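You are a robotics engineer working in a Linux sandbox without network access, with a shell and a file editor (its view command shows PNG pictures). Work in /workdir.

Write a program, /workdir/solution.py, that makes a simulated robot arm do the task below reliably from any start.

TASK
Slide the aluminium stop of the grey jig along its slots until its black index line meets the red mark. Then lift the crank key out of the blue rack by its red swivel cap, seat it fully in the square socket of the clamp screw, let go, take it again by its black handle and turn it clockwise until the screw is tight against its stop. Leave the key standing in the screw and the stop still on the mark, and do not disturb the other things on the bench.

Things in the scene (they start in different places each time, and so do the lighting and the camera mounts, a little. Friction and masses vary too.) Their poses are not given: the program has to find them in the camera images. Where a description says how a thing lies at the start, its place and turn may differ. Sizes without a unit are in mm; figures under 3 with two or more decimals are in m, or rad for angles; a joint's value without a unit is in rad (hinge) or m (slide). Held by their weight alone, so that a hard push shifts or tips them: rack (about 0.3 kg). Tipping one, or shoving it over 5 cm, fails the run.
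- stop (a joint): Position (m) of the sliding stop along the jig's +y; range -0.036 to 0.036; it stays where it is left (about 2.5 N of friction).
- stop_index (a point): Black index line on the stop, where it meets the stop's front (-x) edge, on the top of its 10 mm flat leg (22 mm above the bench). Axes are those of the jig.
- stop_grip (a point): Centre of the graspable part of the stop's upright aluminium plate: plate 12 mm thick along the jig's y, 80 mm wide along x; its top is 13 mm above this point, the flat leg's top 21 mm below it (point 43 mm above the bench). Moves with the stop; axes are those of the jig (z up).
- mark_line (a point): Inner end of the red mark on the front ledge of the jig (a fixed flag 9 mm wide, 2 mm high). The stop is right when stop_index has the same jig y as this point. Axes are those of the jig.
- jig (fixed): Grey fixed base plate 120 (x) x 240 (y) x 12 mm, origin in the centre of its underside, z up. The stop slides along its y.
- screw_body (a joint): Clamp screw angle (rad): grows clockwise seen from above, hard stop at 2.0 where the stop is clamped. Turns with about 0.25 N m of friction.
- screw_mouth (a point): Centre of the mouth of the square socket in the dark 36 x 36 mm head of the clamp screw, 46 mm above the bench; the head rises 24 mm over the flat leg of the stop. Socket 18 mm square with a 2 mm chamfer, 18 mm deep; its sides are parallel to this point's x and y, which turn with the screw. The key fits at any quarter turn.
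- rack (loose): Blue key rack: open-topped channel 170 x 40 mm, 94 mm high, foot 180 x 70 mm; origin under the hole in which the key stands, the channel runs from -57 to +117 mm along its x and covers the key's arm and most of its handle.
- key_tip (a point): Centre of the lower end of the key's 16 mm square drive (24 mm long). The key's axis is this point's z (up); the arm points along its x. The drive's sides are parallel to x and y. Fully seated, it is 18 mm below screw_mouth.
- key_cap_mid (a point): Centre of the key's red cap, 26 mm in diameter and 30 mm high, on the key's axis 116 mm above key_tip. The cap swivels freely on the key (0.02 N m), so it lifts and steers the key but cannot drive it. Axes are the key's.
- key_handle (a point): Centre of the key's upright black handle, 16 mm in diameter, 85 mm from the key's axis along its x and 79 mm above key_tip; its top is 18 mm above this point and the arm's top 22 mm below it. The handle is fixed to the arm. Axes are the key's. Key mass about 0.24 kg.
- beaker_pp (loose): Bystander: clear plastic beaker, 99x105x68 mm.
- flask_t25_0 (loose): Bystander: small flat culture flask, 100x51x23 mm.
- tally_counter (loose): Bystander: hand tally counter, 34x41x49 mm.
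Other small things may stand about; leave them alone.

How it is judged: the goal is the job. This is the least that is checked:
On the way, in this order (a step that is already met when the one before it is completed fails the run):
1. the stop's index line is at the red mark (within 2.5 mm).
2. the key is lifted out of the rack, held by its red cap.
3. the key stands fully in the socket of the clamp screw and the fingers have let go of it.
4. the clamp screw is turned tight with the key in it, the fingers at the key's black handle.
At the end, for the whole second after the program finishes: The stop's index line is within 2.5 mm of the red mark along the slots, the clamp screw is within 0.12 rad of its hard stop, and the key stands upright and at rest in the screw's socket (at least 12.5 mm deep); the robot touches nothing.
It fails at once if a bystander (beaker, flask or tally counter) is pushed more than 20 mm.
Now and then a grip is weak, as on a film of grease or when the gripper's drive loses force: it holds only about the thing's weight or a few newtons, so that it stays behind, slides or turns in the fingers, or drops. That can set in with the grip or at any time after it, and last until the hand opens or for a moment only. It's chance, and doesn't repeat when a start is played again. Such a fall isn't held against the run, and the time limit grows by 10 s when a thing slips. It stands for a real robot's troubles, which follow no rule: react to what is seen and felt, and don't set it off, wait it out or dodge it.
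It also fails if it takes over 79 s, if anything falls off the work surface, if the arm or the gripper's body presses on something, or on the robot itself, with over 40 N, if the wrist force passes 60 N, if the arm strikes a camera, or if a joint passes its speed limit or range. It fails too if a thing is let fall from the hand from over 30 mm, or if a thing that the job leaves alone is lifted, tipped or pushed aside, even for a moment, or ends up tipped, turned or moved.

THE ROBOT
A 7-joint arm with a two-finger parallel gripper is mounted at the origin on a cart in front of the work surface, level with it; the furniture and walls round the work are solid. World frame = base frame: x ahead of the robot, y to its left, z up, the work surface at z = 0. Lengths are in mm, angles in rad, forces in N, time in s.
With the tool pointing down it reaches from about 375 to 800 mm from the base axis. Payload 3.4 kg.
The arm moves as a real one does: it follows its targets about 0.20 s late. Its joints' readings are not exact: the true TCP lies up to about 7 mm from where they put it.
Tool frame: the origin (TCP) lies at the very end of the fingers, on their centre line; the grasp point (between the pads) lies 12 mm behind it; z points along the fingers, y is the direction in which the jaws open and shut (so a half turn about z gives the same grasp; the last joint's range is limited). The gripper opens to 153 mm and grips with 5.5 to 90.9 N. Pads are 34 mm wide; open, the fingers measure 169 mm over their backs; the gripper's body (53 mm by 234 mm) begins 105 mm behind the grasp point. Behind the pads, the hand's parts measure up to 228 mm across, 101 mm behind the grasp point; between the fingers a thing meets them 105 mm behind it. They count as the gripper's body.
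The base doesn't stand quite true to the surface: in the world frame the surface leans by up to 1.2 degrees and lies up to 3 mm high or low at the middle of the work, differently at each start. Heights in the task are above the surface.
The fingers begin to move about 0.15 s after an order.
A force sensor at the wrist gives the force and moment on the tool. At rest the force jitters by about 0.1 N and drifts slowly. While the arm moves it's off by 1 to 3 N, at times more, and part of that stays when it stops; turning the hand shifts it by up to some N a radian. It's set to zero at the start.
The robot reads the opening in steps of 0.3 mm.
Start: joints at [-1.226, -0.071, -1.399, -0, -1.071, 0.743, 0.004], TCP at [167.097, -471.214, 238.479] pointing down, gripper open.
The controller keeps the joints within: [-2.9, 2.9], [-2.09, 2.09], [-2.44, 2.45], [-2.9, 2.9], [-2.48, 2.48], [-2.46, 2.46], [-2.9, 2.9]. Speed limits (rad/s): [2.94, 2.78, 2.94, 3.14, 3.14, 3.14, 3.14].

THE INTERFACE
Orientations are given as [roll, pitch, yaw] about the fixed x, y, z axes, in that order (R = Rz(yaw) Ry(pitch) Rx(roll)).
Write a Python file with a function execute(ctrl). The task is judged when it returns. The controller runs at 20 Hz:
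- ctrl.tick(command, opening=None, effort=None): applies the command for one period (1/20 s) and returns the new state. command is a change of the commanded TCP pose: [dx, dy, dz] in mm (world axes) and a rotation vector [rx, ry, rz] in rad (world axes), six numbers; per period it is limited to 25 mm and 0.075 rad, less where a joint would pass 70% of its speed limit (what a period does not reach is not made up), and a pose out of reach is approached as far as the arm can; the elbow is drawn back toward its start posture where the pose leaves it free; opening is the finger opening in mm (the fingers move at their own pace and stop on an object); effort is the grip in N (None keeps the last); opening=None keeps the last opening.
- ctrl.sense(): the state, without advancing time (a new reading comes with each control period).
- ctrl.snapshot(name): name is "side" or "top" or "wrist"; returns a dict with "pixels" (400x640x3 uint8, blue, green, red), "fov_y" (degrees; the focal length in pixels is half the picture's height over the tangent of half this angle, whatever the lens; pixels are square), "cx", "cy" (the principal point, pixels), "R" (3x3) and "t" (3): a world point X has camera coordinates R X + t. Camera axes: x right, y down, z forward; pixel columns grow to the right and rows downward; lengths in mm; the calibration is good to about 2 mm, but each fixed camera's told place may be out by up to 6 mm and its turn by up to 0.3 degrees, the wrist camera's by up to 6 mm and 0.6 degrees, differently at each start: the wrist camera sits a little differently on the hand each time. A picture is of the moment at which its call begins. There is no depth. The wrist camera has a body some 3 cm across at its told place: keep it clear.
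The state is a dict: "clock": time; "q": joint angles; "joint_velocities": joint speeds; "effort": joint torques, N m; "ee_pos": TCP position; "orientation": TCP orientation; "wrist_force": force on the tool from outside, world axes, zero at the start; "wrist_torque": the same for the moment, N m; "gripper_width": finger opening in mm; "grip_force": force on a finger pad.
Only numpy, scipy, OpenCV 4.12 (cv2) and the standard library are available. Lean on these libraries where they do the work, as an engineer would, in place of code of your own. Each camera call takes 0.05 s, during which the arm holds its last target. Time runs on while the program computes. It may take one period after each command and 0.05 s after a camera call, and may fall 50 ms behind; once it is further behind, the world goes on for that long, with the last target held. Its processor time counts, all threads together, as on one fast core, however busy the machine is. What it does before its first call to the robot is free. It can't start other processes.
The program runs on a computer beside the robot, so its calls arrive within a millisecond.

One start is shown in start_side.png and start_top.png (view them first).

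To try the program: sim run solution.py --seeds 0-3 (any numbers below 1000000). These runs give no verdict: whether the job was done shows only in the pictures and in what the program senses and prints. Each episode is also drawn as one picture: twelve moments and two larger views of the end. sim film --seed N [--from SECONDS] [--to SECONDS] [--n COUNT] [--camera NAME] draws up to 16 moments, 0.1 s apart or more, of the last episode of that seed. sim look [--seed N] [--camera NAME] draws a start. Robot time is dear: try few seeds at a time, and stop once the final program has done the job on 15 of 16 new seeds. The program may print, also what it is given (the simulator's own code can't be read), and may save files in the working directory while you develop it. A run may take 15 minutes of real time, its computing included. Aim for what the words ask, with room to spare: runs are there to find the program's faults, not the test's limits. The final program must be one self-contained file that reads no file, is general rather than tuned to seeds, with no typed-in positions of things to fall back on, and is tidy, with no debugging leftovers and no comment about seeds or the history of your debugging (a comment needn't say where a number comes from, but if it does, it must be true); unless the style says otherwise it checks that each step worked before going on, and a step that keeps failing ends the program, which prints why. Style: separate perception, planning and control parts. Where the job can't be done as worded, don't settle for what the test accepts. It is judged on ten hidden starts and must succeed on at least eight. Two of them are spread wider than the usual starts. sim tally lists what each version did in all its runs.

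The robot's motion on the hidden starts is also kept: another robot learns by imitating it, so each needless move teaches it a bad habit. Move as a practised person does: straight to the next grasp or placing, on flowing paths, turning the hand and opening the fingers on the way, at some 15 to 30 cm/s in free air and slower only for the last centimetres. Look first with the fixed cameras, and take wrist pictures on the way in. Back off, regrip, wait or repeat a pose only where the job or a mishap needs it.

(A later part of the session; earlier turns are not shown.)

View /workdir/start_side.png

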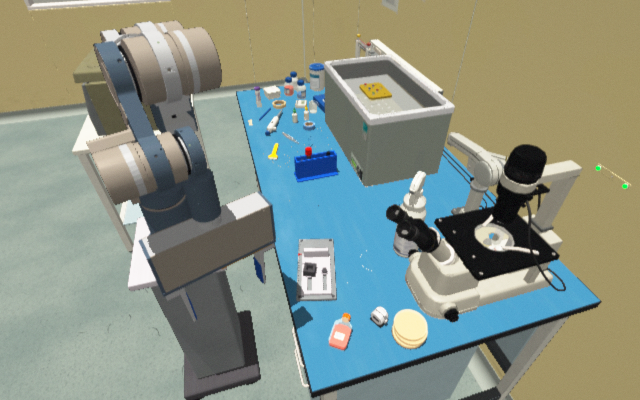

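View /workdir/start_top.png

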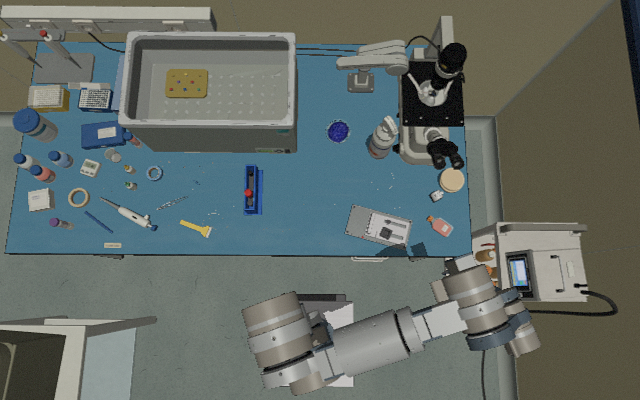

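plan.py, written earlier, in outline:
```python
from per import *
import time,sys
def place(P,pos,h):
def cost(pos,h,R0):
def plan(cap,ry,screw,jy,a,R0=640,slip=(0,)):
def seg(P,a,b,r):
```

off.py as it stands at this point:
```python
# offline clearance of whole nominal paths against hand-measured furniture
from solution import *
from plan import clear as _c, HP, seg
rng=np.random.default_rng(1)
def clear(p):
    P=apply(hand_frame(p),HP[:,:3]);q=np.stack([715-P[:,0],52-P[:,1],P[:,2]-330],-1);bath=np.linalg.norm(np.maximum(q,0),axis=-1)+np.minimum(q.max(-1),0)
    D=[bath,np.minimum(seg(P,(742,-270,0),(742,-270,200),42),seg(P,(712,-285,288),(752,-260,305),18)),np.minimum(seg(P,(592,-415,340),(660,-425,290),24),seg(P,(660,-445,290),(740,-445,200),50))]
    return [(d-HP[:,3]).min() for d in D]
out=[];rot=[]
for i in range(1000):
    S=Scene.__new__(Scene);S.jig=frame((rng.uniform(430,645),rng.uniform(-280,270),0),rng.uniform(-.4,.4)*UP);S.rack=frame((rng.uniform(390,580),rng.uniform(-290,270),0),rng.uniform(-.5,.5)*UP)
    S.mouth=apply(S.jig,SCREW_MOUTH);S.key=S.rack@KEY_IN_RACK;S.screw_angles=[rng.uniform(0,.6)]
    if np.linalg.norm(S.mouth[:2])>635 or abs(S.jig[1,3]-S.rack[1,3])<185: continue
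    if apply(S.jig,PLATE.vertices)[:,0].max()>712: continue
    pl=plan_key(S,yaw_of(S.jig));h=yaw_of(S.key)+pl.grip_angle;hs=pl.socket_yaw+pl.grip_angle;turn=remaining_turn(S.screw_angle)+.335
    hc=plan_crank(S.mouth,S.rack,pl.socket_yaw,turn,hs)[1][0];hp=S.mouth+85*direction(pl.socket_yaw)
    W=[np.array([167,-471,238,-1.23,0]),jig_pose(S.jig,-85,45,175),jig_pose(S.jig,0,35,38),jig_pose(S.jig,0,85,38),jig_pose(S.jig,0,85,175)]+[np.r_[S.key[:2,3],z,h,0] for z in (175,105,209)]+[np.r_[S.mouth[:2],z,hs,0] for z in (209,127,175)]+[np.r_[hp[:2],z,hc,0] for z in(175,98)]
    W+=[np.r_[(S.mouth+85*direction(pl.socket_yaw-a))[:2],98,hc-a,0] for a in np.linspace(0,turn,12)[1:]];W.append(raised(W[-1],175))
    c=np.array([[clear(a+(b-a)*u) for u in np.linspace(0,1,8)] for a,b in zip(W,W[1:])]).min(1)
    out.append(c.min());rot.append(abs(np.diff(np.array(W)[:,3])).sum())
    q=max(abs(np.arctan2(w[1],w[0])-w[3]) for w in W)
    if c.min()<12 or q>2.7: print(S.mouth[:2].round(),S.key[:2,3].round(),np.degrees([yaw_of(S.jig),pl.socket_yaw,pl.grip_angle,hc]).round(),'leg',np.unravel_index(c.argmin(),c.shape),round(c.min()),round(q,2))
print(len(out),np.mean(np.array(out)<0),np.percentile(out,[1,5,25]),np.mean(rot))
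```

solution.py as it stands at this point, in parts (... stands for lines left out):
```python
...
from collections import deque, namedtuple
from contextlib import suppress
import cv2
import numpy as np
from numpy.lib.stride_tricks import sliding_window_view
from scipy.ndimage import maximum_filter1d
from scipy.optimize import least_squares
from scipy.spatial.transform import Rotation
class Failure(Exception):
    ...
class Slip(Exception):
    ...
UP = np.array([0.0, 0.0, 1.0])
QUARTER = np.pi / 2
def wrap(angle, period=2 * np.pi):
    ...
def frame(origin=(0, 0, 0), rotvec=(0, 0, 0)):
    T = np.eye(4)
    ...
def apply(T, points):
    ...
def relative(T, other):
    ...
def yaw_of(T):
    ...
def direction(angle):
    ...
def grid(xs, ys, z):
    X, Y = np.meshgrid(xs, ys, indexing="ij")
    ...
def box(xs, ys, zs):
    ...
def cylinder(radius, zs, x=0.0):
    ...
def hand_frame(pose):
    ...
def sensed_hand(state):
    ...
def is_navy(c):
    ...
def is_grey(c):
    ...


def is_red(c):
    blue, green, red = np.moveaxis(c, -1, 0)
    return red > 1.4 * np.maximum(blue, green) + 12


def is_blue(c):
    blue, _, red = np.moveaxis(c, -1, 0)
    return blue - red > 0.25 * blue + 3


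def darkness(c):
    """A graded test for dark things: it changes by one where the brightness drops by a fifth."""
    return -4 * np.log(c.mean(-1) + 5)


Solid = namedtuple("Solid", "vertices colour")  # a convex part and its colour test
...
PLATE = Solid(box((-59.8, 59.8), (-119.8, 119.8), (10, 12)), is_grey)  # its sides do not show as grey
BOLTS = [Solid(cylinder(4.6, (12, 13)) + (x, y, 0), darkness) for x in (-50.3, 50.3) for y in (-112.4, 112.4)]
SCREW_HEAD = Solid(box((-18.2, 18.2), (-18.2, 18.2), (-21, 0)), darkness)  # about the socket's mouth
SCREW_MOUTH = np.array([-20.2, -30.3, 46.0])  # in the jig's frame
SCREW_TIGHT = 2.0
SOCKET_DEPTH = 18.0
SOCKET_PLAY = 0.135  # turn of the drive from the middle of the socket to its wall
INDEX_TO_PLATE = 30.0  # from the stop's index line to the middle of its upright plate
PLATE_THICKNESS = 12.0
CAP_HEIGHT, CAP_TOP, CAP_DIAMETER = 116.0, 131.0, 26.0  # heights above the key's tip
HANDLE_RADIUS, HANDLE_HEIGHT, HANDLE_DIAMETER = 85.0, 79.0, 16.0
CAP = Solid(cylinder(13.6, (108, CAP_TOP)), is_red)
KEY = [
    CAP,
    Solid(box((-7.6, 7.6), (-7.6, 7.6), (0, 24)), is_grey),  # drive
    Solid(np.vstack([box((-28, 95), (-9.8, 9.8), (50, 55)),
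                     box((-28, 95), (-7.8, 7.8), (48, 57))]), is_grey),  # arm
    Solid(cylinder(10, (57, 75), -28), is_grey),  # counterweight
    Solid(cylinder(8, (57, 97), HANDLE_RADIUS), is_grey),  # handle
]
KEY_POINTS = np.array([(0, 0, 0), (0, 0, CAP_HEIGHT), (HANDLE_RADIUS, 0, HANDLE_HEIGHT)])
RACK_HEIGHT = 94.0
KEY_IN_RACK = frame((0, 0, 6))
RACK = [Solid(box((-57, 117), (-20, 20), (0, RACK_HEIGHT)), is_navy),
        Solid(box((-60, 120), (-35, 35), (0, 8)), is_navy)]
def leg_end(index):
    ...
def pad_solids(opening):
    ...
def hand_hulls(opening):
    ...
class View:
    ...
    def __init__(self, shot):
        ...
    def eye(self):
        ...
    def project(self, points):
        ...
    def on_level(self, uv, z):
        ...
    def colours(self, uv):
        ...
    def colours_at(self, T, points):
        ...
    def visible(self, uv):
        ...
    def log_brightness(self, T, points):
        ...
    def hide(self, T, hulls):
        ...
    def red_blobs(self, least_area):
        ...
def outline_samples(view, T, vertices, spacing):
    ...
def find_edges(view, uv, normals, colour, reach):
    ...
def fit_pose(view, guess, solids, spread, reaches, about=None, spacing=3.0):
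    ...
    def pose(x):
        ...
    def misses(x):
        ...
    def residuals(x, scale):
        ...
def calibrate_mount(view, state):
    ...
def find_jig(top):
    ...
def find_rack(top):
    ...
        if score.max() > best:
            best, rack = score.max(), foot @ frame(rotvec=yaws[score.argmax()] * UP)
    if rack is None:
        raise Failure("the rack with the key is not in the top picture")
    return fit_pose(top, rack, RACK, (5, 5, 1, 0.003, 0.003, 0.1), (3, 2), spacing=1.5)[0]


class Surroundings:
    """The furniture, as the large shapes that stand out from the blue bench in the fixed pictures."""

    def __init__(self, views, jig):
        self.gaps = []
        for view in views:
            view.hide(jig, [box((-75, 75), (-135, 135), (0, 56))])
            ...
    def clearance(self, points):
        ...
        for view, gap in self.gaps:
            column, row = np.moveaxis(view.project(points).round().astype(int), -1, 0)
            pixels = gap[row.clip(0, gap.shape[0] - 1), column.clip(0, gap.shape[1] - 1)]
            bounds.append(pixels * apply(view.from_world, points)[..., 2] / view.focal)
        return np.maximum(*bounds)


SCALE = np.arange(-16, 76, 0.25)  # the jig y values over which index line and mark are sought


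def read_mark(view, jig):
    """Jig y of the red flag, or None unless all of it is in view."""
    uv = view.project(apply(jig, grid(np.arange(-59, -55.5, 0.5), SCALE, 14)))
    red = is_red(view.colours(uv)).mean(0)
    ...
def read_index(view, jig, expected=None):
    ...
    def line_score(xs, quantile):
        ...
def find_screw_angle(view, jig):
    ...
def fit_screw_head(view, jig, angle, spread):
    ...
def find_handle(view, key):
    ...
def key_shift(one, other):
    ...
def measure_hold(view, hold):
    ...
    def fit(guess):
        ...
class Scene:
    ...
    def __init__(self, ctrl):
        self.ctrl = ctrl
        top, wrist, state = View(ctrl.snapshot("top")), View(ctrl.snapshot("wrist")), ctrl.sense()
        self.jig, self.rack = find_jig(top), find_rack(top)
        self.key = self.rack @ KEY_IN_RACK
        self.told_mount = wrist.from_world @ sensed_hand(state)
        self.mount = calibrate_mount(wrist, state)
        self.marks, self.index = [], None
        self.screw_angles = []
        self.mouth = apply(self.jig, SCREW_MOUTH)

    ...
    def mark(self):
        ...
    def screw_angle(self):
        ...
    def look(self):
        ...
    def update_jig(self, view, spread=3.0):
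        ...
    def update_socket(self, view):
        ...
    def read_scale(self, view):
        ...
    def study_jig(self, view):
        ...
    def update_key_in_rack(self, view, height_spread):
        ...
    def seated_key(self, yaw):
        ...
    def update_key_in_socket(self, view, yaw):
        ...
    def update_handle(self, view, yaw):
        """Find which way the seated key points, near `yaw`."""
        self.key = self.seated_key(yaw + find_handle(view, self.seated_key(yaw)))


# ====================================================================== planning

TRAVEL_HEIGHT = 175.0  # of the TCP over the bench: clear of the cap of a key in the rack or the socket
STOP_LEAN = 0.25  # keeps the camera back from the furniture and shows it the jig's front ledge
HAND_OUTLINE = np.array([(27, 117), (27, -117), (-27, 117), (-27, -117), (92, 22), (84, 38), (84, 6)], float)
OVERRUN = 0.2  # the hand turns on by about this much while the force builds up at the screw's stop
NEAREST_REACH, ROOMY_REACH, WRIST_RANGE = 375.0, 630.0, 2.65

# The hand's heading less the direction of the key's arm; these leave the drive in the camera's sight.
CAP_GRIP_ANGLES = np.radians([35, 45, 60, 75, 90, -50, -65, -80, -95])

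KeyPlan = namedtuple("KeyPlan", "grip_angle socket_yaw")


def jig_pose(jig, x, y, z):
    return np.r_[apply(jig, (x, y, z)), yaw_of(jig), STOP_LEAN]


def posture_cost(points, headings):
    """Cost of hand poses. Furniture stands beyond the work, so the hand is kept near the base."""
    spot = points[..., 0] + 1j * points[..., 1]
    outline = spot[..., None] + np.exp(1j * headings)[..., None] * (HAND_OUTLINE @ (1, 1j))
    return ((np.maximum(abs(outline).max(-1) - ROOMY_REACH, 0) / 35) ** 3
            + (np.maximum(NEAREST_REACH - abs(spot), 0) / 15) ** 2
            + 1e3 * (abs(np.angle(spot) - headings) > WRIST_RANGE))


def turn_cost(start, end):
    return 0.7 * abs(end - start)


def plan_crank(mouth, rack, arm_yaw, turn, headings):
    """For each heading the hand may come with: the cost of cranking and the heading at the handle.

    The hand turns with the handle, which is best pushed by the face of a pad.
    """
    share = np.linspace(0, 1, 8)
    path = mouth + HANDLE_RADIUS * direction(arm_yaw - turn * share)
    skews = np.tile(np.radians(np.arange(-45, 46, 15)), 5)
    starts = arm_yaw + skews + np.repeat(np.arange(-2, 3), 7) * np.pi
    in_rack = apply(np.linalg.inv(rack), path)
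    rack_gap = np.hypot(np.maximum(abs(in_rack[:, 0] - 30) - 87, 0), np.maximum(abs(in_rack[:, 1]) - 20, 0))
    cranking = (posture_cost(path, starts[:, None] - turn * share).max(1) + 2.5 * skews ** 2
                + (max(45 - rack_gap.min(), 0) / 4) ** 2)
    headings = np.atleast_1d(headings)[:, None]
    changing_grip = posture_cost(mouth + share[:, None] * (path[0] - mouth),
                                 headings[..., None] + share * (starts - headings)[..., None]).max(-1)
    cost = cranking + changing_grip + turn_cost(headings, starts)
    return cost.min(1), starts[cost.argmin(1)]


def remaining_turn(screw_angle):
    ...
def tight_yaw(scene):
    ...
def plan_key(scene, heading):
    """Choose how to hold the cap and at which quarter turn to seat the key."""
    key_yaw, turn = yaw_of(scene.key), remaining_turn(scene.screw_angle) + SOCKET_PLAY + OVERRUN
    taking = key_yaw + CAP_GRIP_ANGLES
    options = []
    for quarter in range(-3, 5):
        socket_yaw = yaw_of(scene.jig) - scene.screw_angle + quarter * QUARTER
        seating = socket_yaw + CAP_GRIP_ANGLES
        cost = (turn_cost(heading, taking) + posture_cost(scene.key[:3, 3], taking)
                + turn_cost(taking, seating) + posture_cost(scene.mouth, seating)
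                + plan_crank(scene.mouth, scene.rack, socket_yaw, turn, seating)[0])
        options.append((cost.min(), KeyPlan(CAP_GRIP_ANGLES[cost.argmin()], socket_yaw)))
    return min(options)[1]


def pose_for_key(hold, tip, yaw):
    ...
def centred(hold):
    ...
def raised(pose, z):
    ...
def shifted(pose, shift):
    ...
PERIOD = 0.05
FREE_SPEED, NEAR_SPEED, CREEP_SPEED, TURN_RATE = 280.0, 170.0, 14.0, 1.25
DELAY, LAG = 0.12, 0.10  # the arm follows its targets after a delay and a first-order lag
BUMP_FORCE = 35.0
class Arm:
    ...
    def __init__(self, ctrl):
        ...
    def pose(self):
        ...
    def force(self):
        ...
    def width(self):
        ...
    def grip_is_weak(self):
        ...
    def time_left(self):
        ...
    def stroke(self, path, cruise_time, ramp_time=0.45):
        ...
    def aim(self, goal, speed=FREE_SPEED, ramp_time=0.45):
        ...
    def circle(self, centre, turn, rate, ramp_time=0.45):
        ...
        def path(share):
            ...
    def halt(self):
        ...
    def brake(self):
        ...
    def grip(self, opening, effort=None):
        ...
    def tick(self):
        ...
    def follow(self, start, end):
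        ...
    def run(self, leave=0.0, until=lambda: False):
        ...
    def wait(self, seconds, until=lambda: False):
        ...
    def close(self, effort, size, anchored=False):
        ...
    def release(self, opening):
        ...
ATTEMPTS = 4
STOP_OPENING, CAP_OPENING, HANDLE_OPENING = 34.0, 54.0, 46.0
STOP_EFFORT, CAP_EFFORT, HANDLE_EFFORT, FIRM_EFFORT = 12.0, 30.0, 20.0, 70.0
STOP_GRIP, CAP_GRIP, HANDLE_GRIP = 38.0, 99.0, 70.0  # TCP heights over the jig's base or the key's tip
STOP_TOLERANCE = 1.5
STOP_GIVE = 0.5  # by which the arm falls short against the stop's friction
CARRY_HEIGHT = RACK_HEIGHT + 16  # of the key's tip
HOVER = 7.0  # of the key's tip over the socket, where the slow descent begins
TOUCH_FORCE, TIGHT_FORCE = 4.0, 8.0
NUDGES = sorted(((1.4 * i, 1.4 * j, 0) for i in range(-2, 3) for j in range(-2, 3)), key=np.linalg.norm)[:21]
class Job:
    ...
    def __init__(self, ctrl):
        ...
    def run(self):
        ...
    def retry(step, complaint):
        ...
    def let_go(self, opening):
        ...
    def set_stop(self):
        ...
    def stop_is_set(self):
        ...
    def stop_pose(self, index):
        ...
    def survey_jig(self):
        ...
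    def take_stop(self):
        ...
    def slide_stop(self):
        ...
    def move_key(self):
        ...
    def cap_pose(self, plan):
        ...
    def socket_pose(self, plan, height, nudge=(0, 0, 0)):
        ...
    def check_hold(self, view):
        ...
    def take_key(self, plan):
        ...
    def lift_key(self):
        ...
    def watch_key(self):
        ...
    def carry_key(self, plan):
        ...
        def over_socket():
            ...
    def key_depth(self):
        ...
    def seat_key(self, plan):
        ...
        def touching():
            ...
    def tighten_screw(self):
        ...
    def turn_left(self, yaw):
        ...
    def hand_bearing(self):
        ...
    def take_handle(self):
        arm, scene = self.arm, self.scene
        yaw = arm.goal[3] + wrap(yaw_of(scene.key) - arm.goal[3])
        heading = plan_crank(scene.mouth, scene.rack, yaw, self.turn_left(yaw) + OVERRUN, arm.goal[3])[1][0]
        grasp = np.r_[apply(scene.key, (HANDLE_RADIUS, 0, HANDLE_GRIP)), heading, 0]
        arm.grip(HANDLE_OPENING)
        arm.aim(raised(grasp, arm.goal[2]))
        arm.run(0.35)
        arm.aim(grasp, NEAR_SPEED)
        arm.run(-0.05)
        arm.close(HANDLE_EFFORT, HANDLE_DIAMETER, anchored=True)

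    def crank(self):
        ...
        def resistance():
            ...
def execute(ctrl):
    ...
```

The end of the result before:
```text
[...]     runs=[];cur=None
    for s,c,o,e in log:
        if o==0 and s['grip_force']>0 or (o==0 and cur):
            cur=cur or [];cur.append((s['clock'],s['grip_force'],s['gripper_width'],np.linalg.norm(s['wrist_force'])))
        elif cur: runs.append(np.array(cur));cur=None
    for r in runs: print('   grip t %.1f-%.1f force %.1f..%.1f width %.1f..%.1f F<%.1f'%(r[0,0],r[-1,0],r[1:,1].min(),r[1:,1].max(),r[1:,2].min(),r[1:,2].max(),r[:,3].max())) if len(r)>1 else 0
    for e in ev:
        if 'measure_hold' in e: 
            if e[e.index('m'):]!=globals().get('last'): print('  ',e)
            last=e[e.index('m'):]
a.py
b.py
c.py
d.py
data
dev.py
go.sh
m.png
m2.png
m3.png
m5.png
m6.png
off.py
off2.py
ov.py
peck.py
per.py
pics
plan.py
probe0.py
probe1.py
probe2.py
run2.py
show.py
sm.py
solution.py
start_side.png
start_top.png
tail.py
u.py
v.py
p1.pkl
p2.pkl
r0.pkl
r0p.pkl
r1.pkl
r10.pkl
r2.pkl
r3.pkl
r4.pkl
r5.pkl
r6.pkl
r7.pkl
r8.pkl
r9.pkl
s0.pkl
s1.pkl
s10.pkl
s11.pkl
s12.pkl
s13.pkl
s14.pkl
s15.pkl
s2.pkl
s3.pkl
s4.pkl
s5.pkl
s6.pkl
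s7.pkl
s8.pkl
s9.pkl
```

```bash
cd /workdir && cp solution.py keep_radial.py && python - <<'E'
s=open('solution.py').read()
def rep(a,b):
    global s
    assert s.count(a)==1,a
    s=s.replace(a,b)
rep("return blue - red > 0.25 * blue + 3","return blue - red > 0.25 * blue + 7")
rep('''        top, wrist, state = View(ctrl.snapshot("top")), View(ctrl.snapshot("wrist")), ctrl.sense()
        self.jig, self.rack = find_jig(top), find_rack(top)
''','''        top, side, wrist = (View(ctrl.snapshot(name)) for name in ("top", "side", "wrist"))
        state = ctrl.sense()
        self.jig, self.rack = find_jig(top), find_rack(top)
        self.surroundings = Surroundings((top, side), self.jig)
''')
rep('''HAND_OUTLINE = np.array([(27, 117), (27, -117), (-27, 117), (-27, -117), (92, 22), (84, 38), (84, 6)], float)
''','''HAND_OUTLINE = np.vstack([box((-27, 27), (-117, 117), (120, 195)), box((0,), (-60, 60), (240,)),
                          box((90,), (10, 34), (207,))])  # the gripper's body, the wrist and the camera
''')
rep('''def posture_cost(points, headings):
    """Cost of hand poses. Furniture stands beyond the work, so the hand is kept near the base."""
    spot = points[..., 0] + 1j * points[..., 1]
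    outline = spot[..., None] + np.exp(1j * headings)[..., None] * (HAND_OUTLINE @ (1, 1j))
    return ((np.maximum(abs(outline).max(-1) - ROOMY_REACH, 0) / 35) ** 3
''','''def posture_cost(scene, points, headings):
    """Cost of hand poses: the hand is kept near the base, clear of the furniture that stands beyond the work."""
    spot = points[..., 0] + 1j * points[..., 1]
    outline = spot[..., None] + np.exp(1j * headings)[..., None] * (HAND_OUTLINE @ (1, 1j, 0))
    heights = np.broadcast_to(points[..., 2:] + HAND_OUTLINE[:, 2], outline.shape)
    reach = abs(outline)
    far, gaps = reach > ROOMY_REACH - 50, np.full(outline.shape, np.inf)
    gaps[far] = scene.surroundings.clearance(np.c_[outline[far].real, outline[far].imag, heights[far]])
    return ((np.maximum(reach.max(-1) - ROOMY_REACH, 0) / 45) ** 3 + (np.clip(35 - gaps.min(-1), 0, 60) / 8) ** 2
''')
rep("def plan_crank(mouth, rack, arm_yaw, turn, headings):","def plan_crank(scene, arm_yaw, turn, headings):")
rep('''    path = mouth + HANDLE_RADIUS * direction(arm_yaw - turn * share)
''','''    path = scene.mouth + HANDLE_RADIUS * direction(arm_yaw - turn * share) + (HANDLE_GRIP - SOCKET_DEPTH) * UP
''')
rep("in_rack = apply(np.linalg.inv(rack), path)","in_rack = apply(np.linalg.inv(scene.rack), path)")
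rep("cranking = (posture_cost(path,","cranking = (posture_cost(scene, path,")
rep('''    changing_grip = posture_cost(mouth + share[:, None] * (path[0] - mouth),
                                 headings[..., None] + share * (starts - headings)[..., None]).max(-1)
''','''    hop = np.linspace(scene.mouth, path[0], len(share)) * (1, 1, 0) + HOP_HEIGHTS[:, None] * UP
    changing_grip = posture_cost(scene, hop, headings[..., None] + share * (starts - headings)[..., None]).max(-1)
''')
rep('''    starts = arm_yaw + skews + np.repeat(np.arange(-2, 3), 7) * np.pi
''','''    starts = arm_yaw + skews + np.repeat(np.arange(-2, 3), 7) * np.pi
    skews, starts = (values[abs(starts - turn / 2) < np.pi] for values in (skews, starts))
''')
rep("STOP_LEAN =","HOP_HEIGHTS = np.array([130, 175, 175, 175, 175, 175, 175, 140])\nSTOP_LEAN =")
rep('''posture_cost(scene.key[:3, 3], taking)
                + turn_cost(taking, seating) + posture_cost(scene.mouth, seating)
                + plan_crank(scene.mouth, scene.rack, socket_yaw, turn, seating)[0])''','''posture_cost(scene, apply(scene.key, CAP_GRIP * UP), taking)
                + turn_cost(taking, seating) + plan_crank(scene, socket_yaw, turn, seating)[0])''')
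rep("plan_crank(scene.mouth, scene.rack, yaw,","plan_crank(scene, yaw,")
open('solution.py','w').write(s)
E
cat ov.py | head -30; python - <<'E'
import pickle
d=pickle.load(open('/workdir/data/s3.pkl','rb'));print(type(d), d.keys() if hasattr(d,'keys') else len(d))
E
```

```text
import pickle,sys
from solution import *
np.set_printoptions(precision=2,suppress=True,linewidth=200)
def load(s): return pickle.load(open(f'data/r{s}.pkl','rb'))
def view_of(sc,st,sh):
    v=View(sh);v.hand=relative(v.from_world,sc['told_mount']);v.from_world=sc['mount']@np.linalg.inv(v.hand);v.hide(v.hand,hand_hulls(st['gripper_width']));v.raw=sh['pixels'];return v
def draw(v,items,centre,half=70,f=6):
    im=cv2.resize((255*(v.raw/255)**.6).astype(np.uint8),None,fx=f,fy=f,interpolation=0)
    for T,V,col in items: cv2.polylines(im,[cv2.convexHull((v.project(apply(T,V))*f+(f-1)/2).round().astype(np.int32))],True,col)
    c=(v.project(centre)*f).astype(int);return cv2.getRectSubPix(im,(2*half*f,2*half*f),(float(c[0]),float(c[1])))
def fm(T): return '%s %s'%(T[:3,3],np.degrees(Rotation.from_matrix(T[:3,:3]).as_euler('xyz')))
<class 'dict'> dict_keys(['top', 'side', 'wrist', 'state'])
```

```bash
cd /workdir && python - <<'E'
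for f in ('off.py','off2.py'):
    s=open(f).read()
    s=s.replace("out=[];rot=[]","import pickle,time\nSU=[]\nfor k in range(16):\n    d=pickle.load(open(f'data/s{k}.pkl','rb'));t=View(d['top']);SU.append(Surroundings((t,View(d['side'])),find_jig(t)))\nout=[];rot=[];tt=[]")
    s=s.replace("    pl=plan_key(S,yaw_of(S.jig));","    S.surroundings=SU[i%16];t0=time.process_time();pl=plan_key(S,yaw_of(S.jig));tt.append(time.process_time()-t0);")
    s=s.replace("plan_crank(S.mouth,S.rack,","plan_crank(S,")
    s+="print('time',np.mean(tt),max(tt))\n"
    open(f,'w').write(s)
E
export OMP_NUM_THREADS=1 OPENBLAS_NUM_THREADS=1; python off.py | tail -25; python off2.py | tail -30
```

```text
[ 517. -257.] [540. 269.] [   1. -100.   35.  110.] leg (np.int64(10), np.int64(2)) -5 2.52
[614.  42.] [ 475. -208.] [  -1. -114.   45.  111.] leg (np.int64(8), np.int64(0)) -7 2.0
[ 537. -304.] [419.  20.] [  20. -187.   35.  -52.] leg (np.int64(10), np.int64(2)) -9 2.39
[ 514. -289.] [395. 195.] [ -16. -124.  -50.   41.] leg (np.int64(11), np.int64(2)) 8 2.52
[609. 166.] [489. -90.] [  7. -94.  75.  71.] leg (np.int64(10), np.int64(0)) -6 1.49
[594. 215.] [ 404. -214.] [ 11. -83.  90.  52.] leg (np.int64(10), np.int64(0)) 1 1.83
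[ 534. -273.] [447. -39.] [ -20. -112.   90.  113.] leg (np.int64(10), np.int64(2)) -13 2.59
[ 565. -258.] [509. 172.] [ -16. -140.   35.   25.] leg (np.int64(11), np.int64(2)) -4 1.4
[458. 134.] [ 521. -282.] [ 15. -95.  35.  70.] leg (np.int64(5), np.int64(2)) 7 1.33
[ 570. -255.] [560. 183.] [   4. -114.   35.   21.] leg (np.int64(11), np.int64(2)) -14 1.1
[ 570. -239.] [513. -13.] [  -1. -118.   75.   17.] leg (np.int64(11), np.int64(2)) -20 1.52
[540. 110.] [ 576. -257.] [ -9. 240. -80. 105.] leg (np.int64(5), np.int64(1)) 11 2.6
[ 515. -296.] [477. 148.] [  12. -170.   35.  -35.] leg (np.int64(8), np.int64(2)) -2 2.53
[ 585. -102.] [575. 184.] [ -11. -107.   75.   28.] leg (np.int64(4), np.int64(0)) 9 1.68
[ 523. -222.] [405. 104.] [  2. -98.  60.  37.] leg (np.int64(10), np.int64(2)) 6 1.19
[ 577. -244.] [570. 241.] [  12. -173.   35.   22.] leg (np.int64(22), np.int64(1)) 3 2.01
[600. 137.] [ 474. -199.] [ -1. -98.  90.  82.] leg (np.int64(10), np.int64(0)) 7 1.82
[586.  31.] [ 571. -175.] [  21. -100.   35.   80.] leg (np.int64(7), np.int64(0)) 11 1.49
[ 576. -255.] [504. 267.] [ -6. 174. -50.  39.] leg (np.int64(22), np.int64(1)) -3 2.58
[ 564. -251.] [418. 108.] [   3. -178.   75.   32.] leg (np.int64(22), np.int64(1)) -1 1.46
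[ 496. -270.] [531. 221.] [  4. -96.  45. -51.] leg (np.int64(11), np.int64(2)) 3 2.59
[580. 177.] [508. -60.] [ 21. -76.  60.  59.] leg (np.int64(10), np.int64(0)) 0 1.58
[ 536. -255.] [462.  43.] [ -18. -133.   90.   77.] leg (np.int64(10), np.int64(2)) 8 1.93
356 0.03932584269662921 [-7.85539231  6.4688642  38.61547191] 7.852883272055398
time 0.00896722132022472 0.011745267999998532
[ 552. -273.] [551. 132.] [ -11. -122.   35.   43.] leg (np.int64(10), np.int64(2)) -19 1.34
[ 561. -284.] [541.  63.] [   6. -188.   60.  -38.] leg (np.int64(21), np.int64(1)) 9 2.42
[ 552. -231.] [559. 169.] [ -17. -126.   45.   24.] leg (np.int64(11), np.int64(2)) 2 1.29
[ 582. -250.] [550. 241.] [  -8. -113.   35.  112.] leg (np.int64(10), np.int64(2)) -15 2.49
[ 547. -282.] [502. 106.] [   5. -192.   35.  -27.] leg (np.int64(22), np.int64(1)) 3 2.27
[ 547. -244.] [492. 226.] [  -6. -110.   60.  115.] leg (np.int64(10), np.int64(2)) 0 2.57
[ 565. -252.] [543.  -2.] [ -10. -131.   75.   19.] leg (np.int64(11), np.int64(2)) -4 1.4
[ 553. -224.] [546. 169.] [   8. -115.  -50.   20.] leg (np.int64(11), np.int64(2)) -7 2.5
[ 529. -245.] [576.  41.] [  0. -91.  75. 119.] leg (np.int64(10), np.int64(2)) 6 2.64
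[ 544. -253.] [530. 104.] [ -13. -110.  -50.  115.] leg (np.int64(10), np.int64(2)) 1 2.58
[ 521. -265.] [473.  76.] [ -17. -127.  -50.   38.] leg (np.int64(11), np.int64(2)) 5 2.62
[ 564. -275.] [508.  -7.] [   3. -189.   75.  -24.] leg (np.int64(22), np.int64(1)) -12 2.22
[ 525. -300.] [393. 121.] [   8. -200.   35.  -65.] leg (np.int64(8), np.int64(2)) -10 2.61
[ 526. -275.] [556.  50.] [ -15. -126.   35.   39.] leg (np.int64(11), np.int64(2)) -3 1.31
[ 552. -265.] [434. -43.] [ -15. -113.   90.   22.] leg (np.int64(11), np.int64(2)) -9 1.65
[ 550. -232.] [540. 145.] [  11. -107.   35.  118.] leg (np.int64(10), np.int64(2)) 5 2.59
[ 548. -294.] [447. -39.] [ -16. -108.   90.   27.] leg (np.int64(11), np.int64(2)) -4 2.09
[ 503. -255.] [418.   5.] [  -5. -117.   90.   48.] leg (np.int64(11), np.int64(2)) 11 1.78
[ 510. -283.] [569.  23.] [ -11. -108.   60.   87.] leg (np.int64(10), np.int64(2)) -11 2.17
[ 573. -267.] [448. 195.] [   8. -115.   60.  -70.] leg (np.int64(11), np.int64(2)) -30 2.58
[ 565. -278.] [438.  44.] [ -16. -140.   75.   40.] leg (np.int64(11), np.int64(2)) -13 1.29
[ 520. -286.] [542. 194.] [  -5. -192.   35.  -42.] leg (np.int64(8), np.int64(2)) 8 2.57
[ 561. -293.] [509. 172.] [ -13. -137.   35.   43.] leg (np.int64(11), np.int64(2)) -21 1.36
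[ 541. -281.] [568. 262.] [   6. -176.   35.  -26.] leg (np.int64(8), np.int64(2)) 3 2.41
[ 536. -260.] [544. 164.] [  -4. -115.   45.   20.] leg (np.int64(11), np.int64(2)) 12 1.22
[ 519. -296.] [452. -10.] [ -2. 161. -95. -49.] leg (np.int64(10), np.int64(2)) 7 2.51
[ 551. -283.] [486.  43.] [  12. -199.   35.  -64.] leg (np.int64(10), np.int64(2)) 5 2.58
[ 559. -234.] [419. 228.] [ -14. -131.   90.   19.] leg (np.int64(11), np.int64(2)) 6 1.22
178 0.23595505617977527 [-21.32844361 -13.17403177   0.2828857 ] 8.591122878831749
time 0.011691825657303367 0.015269803999999887
```

```bash
cd /workdir && cat > hv.py <<'E'
from solution import *
from plan import seg
import pickle
def truth(P):
    q=np.stack([715-P[:,0],52-P[:,1],P[:,2]-330],-1);bath=np.linalg.norm(np.maximum(q,0),axis=-1)+np.minimum(q.max(-1),0)
    return np.min([bath,seg(P,(742,-270,0),(742,-270,200),42),seg(P,(712,-285,288),(752,-260,305),18),seg(P,(592,-415,340),(660,-425,290),24),seg(P,(660,-445,290),(740,-445,200),50)],0)
rows=[]
for k in (3,8):
    d=pickle.load(open(f'data/s{k}.pkl','rb'));t=View(d['top']);S=Surroundings((t,View(d['side'])),find_jig(t))
    ims=[]
    for z in (220,260,295,335,370):
        G=grid(np.arange(400,800,2.),np.arange(-500,400,2.),z);c=S.clearance(G);tr=truth(G.reshape(-1,3)).reshape(c.shape)
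        im=np.dstack([np.clip(c*4+60,0,255)]*3).astype(np.uint8);im[abs(c)<1]=(0,255,255);im[abs(tr)<1.3]=(0,0,255);im[abs(np.hypot(G[...,0],G[...,1])-630)<1]=(0,255,0)
        ims.append(im[::-1,::-1])
    rows.append(np.vstack(ims))
cv2.imwrite('m.png',np.hstack(rows))
E
python hv.py
```

View /workdir/m.png

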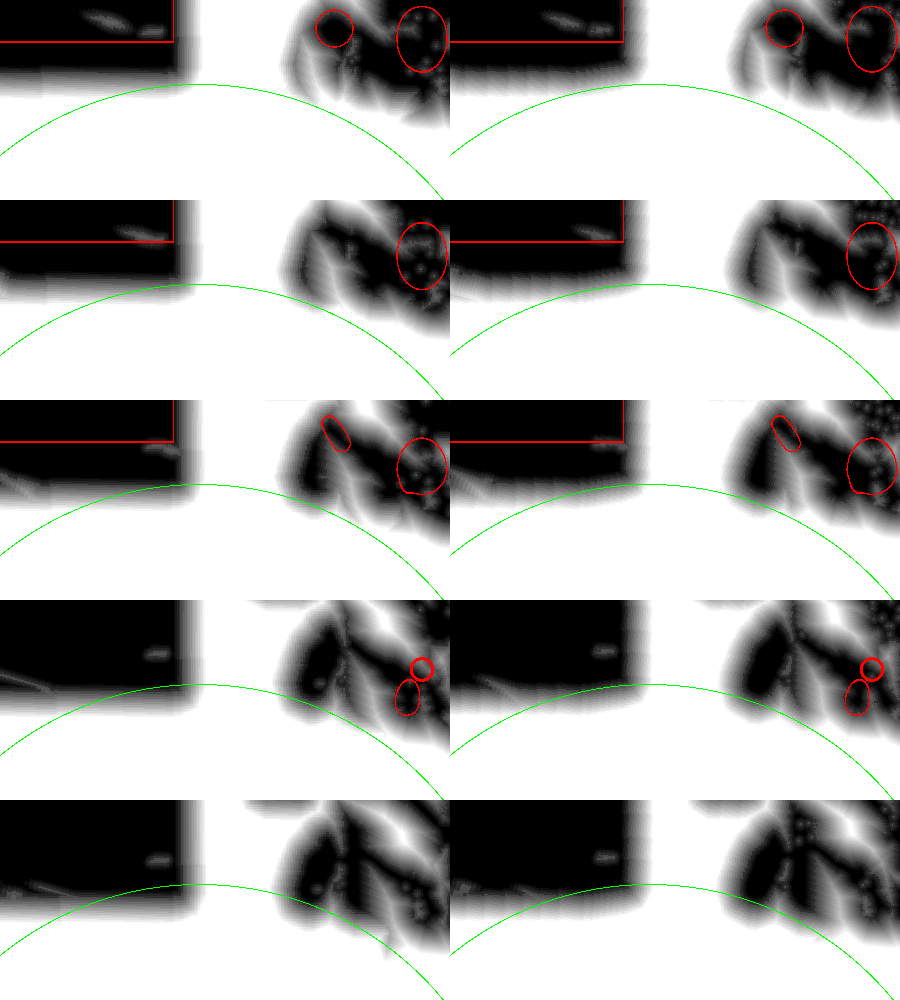

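```bash
cd /workdir && cp solution.py keep_hull.py && cp keep_radial.py solution.py && python - <<'E'
import re
s=open('solution.py').read()
a=s.index("def is_blue");b=s.index("def darkness");s=s[:a]+s[b:]
a=s.index("class Surroundings");b=s.index("SCALE = np");s=s[:a]+s[b:]
open('solution.py','w').write(s)
E
cat > off3.py <<'E'
import solution as M
from solution import *
from plan import HP, seg
import sys
def clear(W):
    P=np.vstack([apply(hand_frame(p),HP[:,:3]) for p in W]);q=np.stack([715-P[:,0],52-P[:,1],P[:,2]-330],-1);bath=np.linalg.norm(np.maximum(q,0),axis=-1)+np.minimum(q.max(-1),0)
    D=np.array([bath,np.minimum(seg(P,(742,-270,0),(742,-270,200),42),seg(P,(712,-285,288),(752,-260,305),18)),np.minimum(seg(P,(592,-415,340),(660,-425,290),24),seg(P,(660,-445,290),(740,-445,200),50))])
    return (D-np.tile(HP[:,3],len(W))).min(1)
def scenes(corner,n):
    rng=np.random.default_rng(1);o=[]
    while len(o)<n:
        S=Scene.__new__(Scene);S.jig=frame((rng.uniform(520,610),rng.uniform(-275,-190),0) if corner else (rng.uniform(450,650),rng.uniform(-275,270),0),rng.uniform(-.33,.33)*UP);S.rack=frame((rng.uniform(390,580),rng.uniform(-290,270),0),rng.uniform(-.5,.5)*UP)
        S.mouth=apply(S.jig,SCREW_MOUTH);S.key=S.rack@KEY_IN_RACK;S.screw_angles=[rng.uniform(0,.6)]
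        if np.linalg.norm(S.mouth[:2])>635 or abs(S.jig[1,3]-S.rack[1,3])<185 or apply(S.jig,PLATE.vertices)[:,0].max()>712: continue
        o.append(S)
    return o
def make(wb,wc,R0,free,pw=3,k=35):
    def pc(points,headings):
        spot = points[..., 0] + 1j * points[..., 1]
        r = abs(spot[..., None] + np.exp(1j * headings)[..., None] * (HAND_OUTLINE @ (1, 1j)))
        f=lambda r:(np.maximum(r-R0,0)/k)**pw
        c=f(r.max(-1)) if wc is None else wb*f(r[...,:4].max(-1))+wc*f(r[...,4:].max(-1))
        return c+ (np.maximum(NEAREST_REACH - abs(spot), 0) / 15) ** 2+ 1e3 * (abs(np.angle(spot) - headings) > WRIST_RANGE)
    def cr(mouth, rack, arm_yaw, turn, headings):
        share = np.linspace(0, 1, 8)
        path = mouth + HANDLE_RADIUS * direction(arm_yaw - turn * share)
        sk=np.radians(np.arange(-45,46,15));A=np.array([(a,b,m) for a in sk for b in sk for m in range(-2,3) if a<=b<=a+free+.01])
        starts=arm_yaw+A[:,0]+A[:,2]*np.pi;sw=turn-(A[:,1]-A[:,0])
        in_rack = apply(np.linalg.inv(rack), path)
        rack_gap = np.hypot(np.maximum(abs(in_rack[:, 0] - 30) - 87, 0), np.maximum(abs(in_rack[:, 1]) - 20, 0))
        cranking = (pc(path, starts[:, None] - sw[:,None] * share).max(1) + 1.25 * (A[:,0]**2+A[:,1]**2)+2*(A[:,1]-A[:,0])+ (max(45 - rack_gap.min(), 0) / 4) ** 2)
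        headings = np.atleast_1d(headings)[:, None]
        ch = pc(mouth + share[:, None] * (path[0] - mouth),headings[..., None] + share * (starts - headings)[..., None]).max(-1)
        cost = cranking + ch + turn_cost(headings, starts)
        return cost.min(1), starts[cost.argmin(1)], sw[cost.argmin(1)]
    M.posture_cost=pc;M.plan_crank=cr
def ev(SS,v=0):
    out=[];rot=[];legs=[]
    for S in SS:
        pl=M.plan_key(S,yaw_of(S.jig));h=yaw_of(S.key)+pl.grip_angle;hs=pl.socket_yaw+pl.grip_angle;turn=remaining_turn(S.screw_angle)+.335
        _,hc,sw=[x[0] for x in M.plan_crank(S.mouth,S.rack,pl.socket_yaw,turn,hs)];hp=S.mouth+85*direction(pl.socket_yaw)
        W=[np.array([167,-471,238,-1.23,0]),jig_pose(S.jig,-85,45,175),jig_pose(S.jig,0,35,38),jig_pose(S.jig,0,85,38),jig_pose(S.jig,0,85,175)]+[np.r_[S.key[:2,3],z,h,0] for z in (175,105,209)]+[np.r_[S.mouth[:2],z,hs,0] for z in (209,127,175)]+[np.r_[hp[:2],z,hc,0] for z in(175,98)]
        W+=[np.r_[(S.mouth+85*direction(pl.socket_yaw-a*turn))[:2],98,hc-a*sw,0] for a in np.linspace(0,1,6)[1:]];W.append(raised(W[-1],175))
        c=np.array([clear([a+(b-a)*u for u in np.linspace(0,1,8)]) for a,b in zip(W,W[1:])])
        out.append(c.min());rot.append(abs(np.diff(np.array(W)[:,3])).sum())
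        if c.min()<0:
            legs.append(tuple(int(i) for i in np.unravel_index(c.argmin(),c.shape)))
            if v: print(S.mouth[:2].round(),S.key[:2,3].round(),np.degrees([yaw_of(S.jig),pl.socket_yaw,hs,hc,sw]).round(),legs[-1],round(c.min()))
    from collections import Counter
    return '%.3f %.3f rot %.1f %s'%(np.mean(np.array(out)<0),np.mean(np.array(out)<10),np.mean(rot),dict(Counter(legs)))
if __name__=='__main__':
  A,B=scenes(1,120),scenes(0,200)
  for a in [(1,None,630,0),(1,.3,630,0),(1,.1,630,0),(1,None,630,1.6),(1,.3,630,1.6),(1,.1,630,1.6),(1,.1,610,1.6)]:
    make(*a);print(a,'\n  ',ev(A),'\n  ',ev(B))
E
export OMP_NUM_THREADS=1 OPENBLAS_NUM_THREADS=1; python off3.py
```

```text
(1, None, 630, 0) 
   0.133 0.250 rot 8.4 {(17, 1): 1, (10, 2): 8, (11, 2): 6, (16, 1): 1} 
   0.015 0.050 rot 7.5 {(10, 1): 1, (10, 2): 1, (11, 2): 1}
(1, 0.3, 630, 0) 
   0.125 0.233 rot 8.2 {(17, 1): 1, (10, 2): 6, (11, 2): 7, (16, 1): 1} 
   0.025 0.065 rot 7.1 {(16, 0): 1, (10, 1): 1, (10, 2): 2, (11, 2): 1}
(1, 0.1, 630, 0) 
   0.233 0.342 rot 7.6 {(12, 2): 7, (11, 2): 15, (10, 2): 6} 
   0.035 0.060 rot 6.7 {(11, 2): 3, (16, 0): 1, (10, 1): 1, (10, 2): 1, (12, 2): 1}
(1, None, 630, 1.6) 
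   0.117 0.242 rot 8.3 {(17, 1): 1, (10, 2): 6, (11, 2): 6, (16, 1): 1} 
   0.015 0.055 rot 7.4 {(10, 1): 1, (10, 2): 1, (11, 2): 1}
(1, 0.3, 630, 1.6) 
   0.125 0.233 rot 8.2 {(17, 1): 1, (10, 2): 6, (11, 2): 7, (16, 1): 1} 
   0.025 0.065 rot 7.1 {(16, 0): 1, (10, 1): 1, (10, 2): 2, (11, 2): 1}
(1, 0.1, 630, 1.6) 
   0.233 0.342 rot 7.6 {(12, 2): 7, (11, 2): 15, (10, 2): 5, (15, 1): 1} 
   0.035 0.060 rot 6.7 {(11, 2): 3, (16, 0): 1, (10, 1): 1, (10, 2): 1, (12, 2): 1}
(1, 0.1, 610, 1.6) 
   0.275 0.383 rot 7.7 {(12, 2): 7, (11, 2): 18, (10, 2): 7, (15, 1): 1} 
   0.035 0.065 rot 7.0 {(11, 2): 3, (13, 0): 1, (10, 1): 1, (10, 2): 1, (12, 2): 1}
```

```bash
cd /workdir && export OMP_NUM_THREADS=1 OPENBLAS_NUM_THREADS=1; python - <<'E'
from off3 import *
A=scenes(1,120);make(1,None,630,0);print(ev(A,1))
for k in range(16):
    import pickle
    d=pickle.load(open(f'data/s{k}.pkl','rb'));t=View(d['top']);J=find_jig(t);R=find_rack(t);print(k,apply(J,SCREW_MOUTH)[:2].round(),round(np.degrees(yaw_of(J))),R[:2,3].round(),round(np.degrees(yaw_of(R))))
E
```

```text
[ 580. -250.] [426. 159.] [ 11. 188. 123. -22. 131.] (17, 1) -1
[ 571. -263.] [566.  58.] [ -16. -110.  -50.  115.  130.] (10, 2) -14
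[ 566. -259.] [408. 219.] [ -10. -106.  -16.  119.  128.] (10, 2) -5
[ 520. -267.] [404. 198.] [ -13. -118.  -58.  107.  118.] (10, 2) -4
[ 579. -226.] [480.  40.] [ -19. -126.  -51.    9.  117.] (11, 2) -4
[ 582. -222.] [533.  69.] [  -4. -117.  -42.   18.  110.] (10, 2) -8
[ 569. -277.] [511.   5.] [ -10. -107.  -17.  118.  126.] (10, 2) -19
[ 568. -278.] [532. 247.] [ -10. -120.  -60.   15.  114.] (11, 2) -2
[ 565. -237.] [500. 153.] [   5. -117.  -57.   18.  102.] (11, 2) -20
[ 560. -282.] [416. 232.] [ -15. -112.  -22.  113.  127.] (10, 2) -15
[ 540. -298.] [395. 195.] [ -13. -121.  -61.  104.  116.] (10, 2) -18
[ 549. -246.] [437. 142.] [  13. -110.  -50.  -65.  101.] (11, 2) -5
[ 566. -220.] [416. 127.] [ -10. -115.  -55.   20.  118.] (11, 2) -6
[ 557. -265.] [393.  47.] [-10. 170. 120. -25. 134.] (16, 1) -3
[ 572. -234.] [453. 236.] [  -4. -121.  -46.   14.  107.] (11, 2) -13
[ 569. -271.] [529. 155.] [ -15. -111.  -21.  114.  128.] (10, 2) -22
0.133 0.250 rot 8.4 {(17, 1): 1, (10, 2): 8, (11, 2): 6, (16, 1): 1}
0 [475. 153.] -17 [530. -64.] 10
1 [ 533. -138.] 16 [511.  97.] -5
2 [516. 226.] -14 [ 560. -186.] -21
3 [ 529. -286.] 3 [535. 101.] -15
4 [579.  72.] -15 [ 506. -251.] -15
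5 [ 537. -274.] -8 [498. 258.] -21
6 [602.  99.] -4 [550. -59.] -8
7 [ 564. -265.] -10 [463. 160.] 15
8 [618.  67.] 10 [ 523. -131.] -6
9 [ 431. -252.] 9 [445.  72.] 19
10 [494. 170.] -12 [ 430. -278.] 16
11 [564.  76.] -16 [ 402. -113.] -17
12 [ 440. -293.] -11 [425. 219.] -18
13 [ 432. -281.] -8 [559.  80.] -23
14 [ 585. -146.] 13 [500. 231.] 10
15 [434.  56.] -16 [ 482. -266.] -7
```

```bash
cd /workdir && export OMP_NUM_THREADS=1 OPENBLAS_NUM_THREADS=1; sed -i 's/np.arange(-45,46,15)/np.arange(-90,90,15)/' off3.py; python - <<'E'
from off3 import *
A,B=scenes(1,120),scenes(0,200)
for a in [(1,None,630,0),(1,.3,630,0),(1,.3,615,0),(1,.5,630,0)]:
    make(*a);print(a,'\n  ',ev(A,a[1]==.3 and a[2]==630),'\n  ',ev(B))
E
```

```text
(1, None, 630, 0) 
   0.008 0.075 rot 7.4 {(11, 2): 1} 
   0.005 0.025 rot 7.2 {(11, 2): 1}
[ 538. -296.] [490. 189.] [ -15. -105.  -30.  -30.  134.] (11, 2) -23
[ 545. -297.] [540. 269.] [   1. -100.  -40.  -40.  124.] (11, 2) -35
[ 521. -287.] [393. -45.] [  -5. -103.  -28.  -43.  125.] (11, 2) -19
[ 569. -277.] [511.   5.] [ -10. -107.  -32.  -32.  126.] (11, 2) -2
[ 521. -288.] [428.  24.] [   8. -105.  -30.  -30.  111.] (11, 2) -10
[ 560. -282.] [416. 232.] [ -15. -112.  -22.  -37.  127.] (11, 2) -14
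[ 540. -298.] [395. 195.] [ -13. -121.  -31.  -31.  116.] (11, 2) -10
[ 543. -299.] [450. 181.] [  2. -93. -33. -33. 128.] (11, 2) -30
[ 520. -281.] [464.  78.] [   2. -104.  -29.  -29.  118.] (11, 2) -4
[ 539. -287.] [546. 206.] [  -1. -100.  -40.  -40.  125.] (11, 2) -27
[ 569. -271.] [529. 155.] [ -15. -111.  -21.  -36.  128.] (11, 2) 0
(1, 0.3, 630, 0) 
   0.092 0.167 rot 7.1 {(11, 2): 11} 
   0.010 0.060 rot 6.7 {(11, 2): 1, (16, 0): 1}
(1, 0.3, 615, 0) 
   0.100 0.175 rot 7.1 {(11, 2): 12} 
   0.005 0.050 rot 7.0 {(11, 2): 1}
(1, 0.5, 630, 0) 
   0.050 0.100 rot 7.2 {(11, 2): 6} 
   0.005 0.035 rot 7.0 {(11, 2): 1}
```

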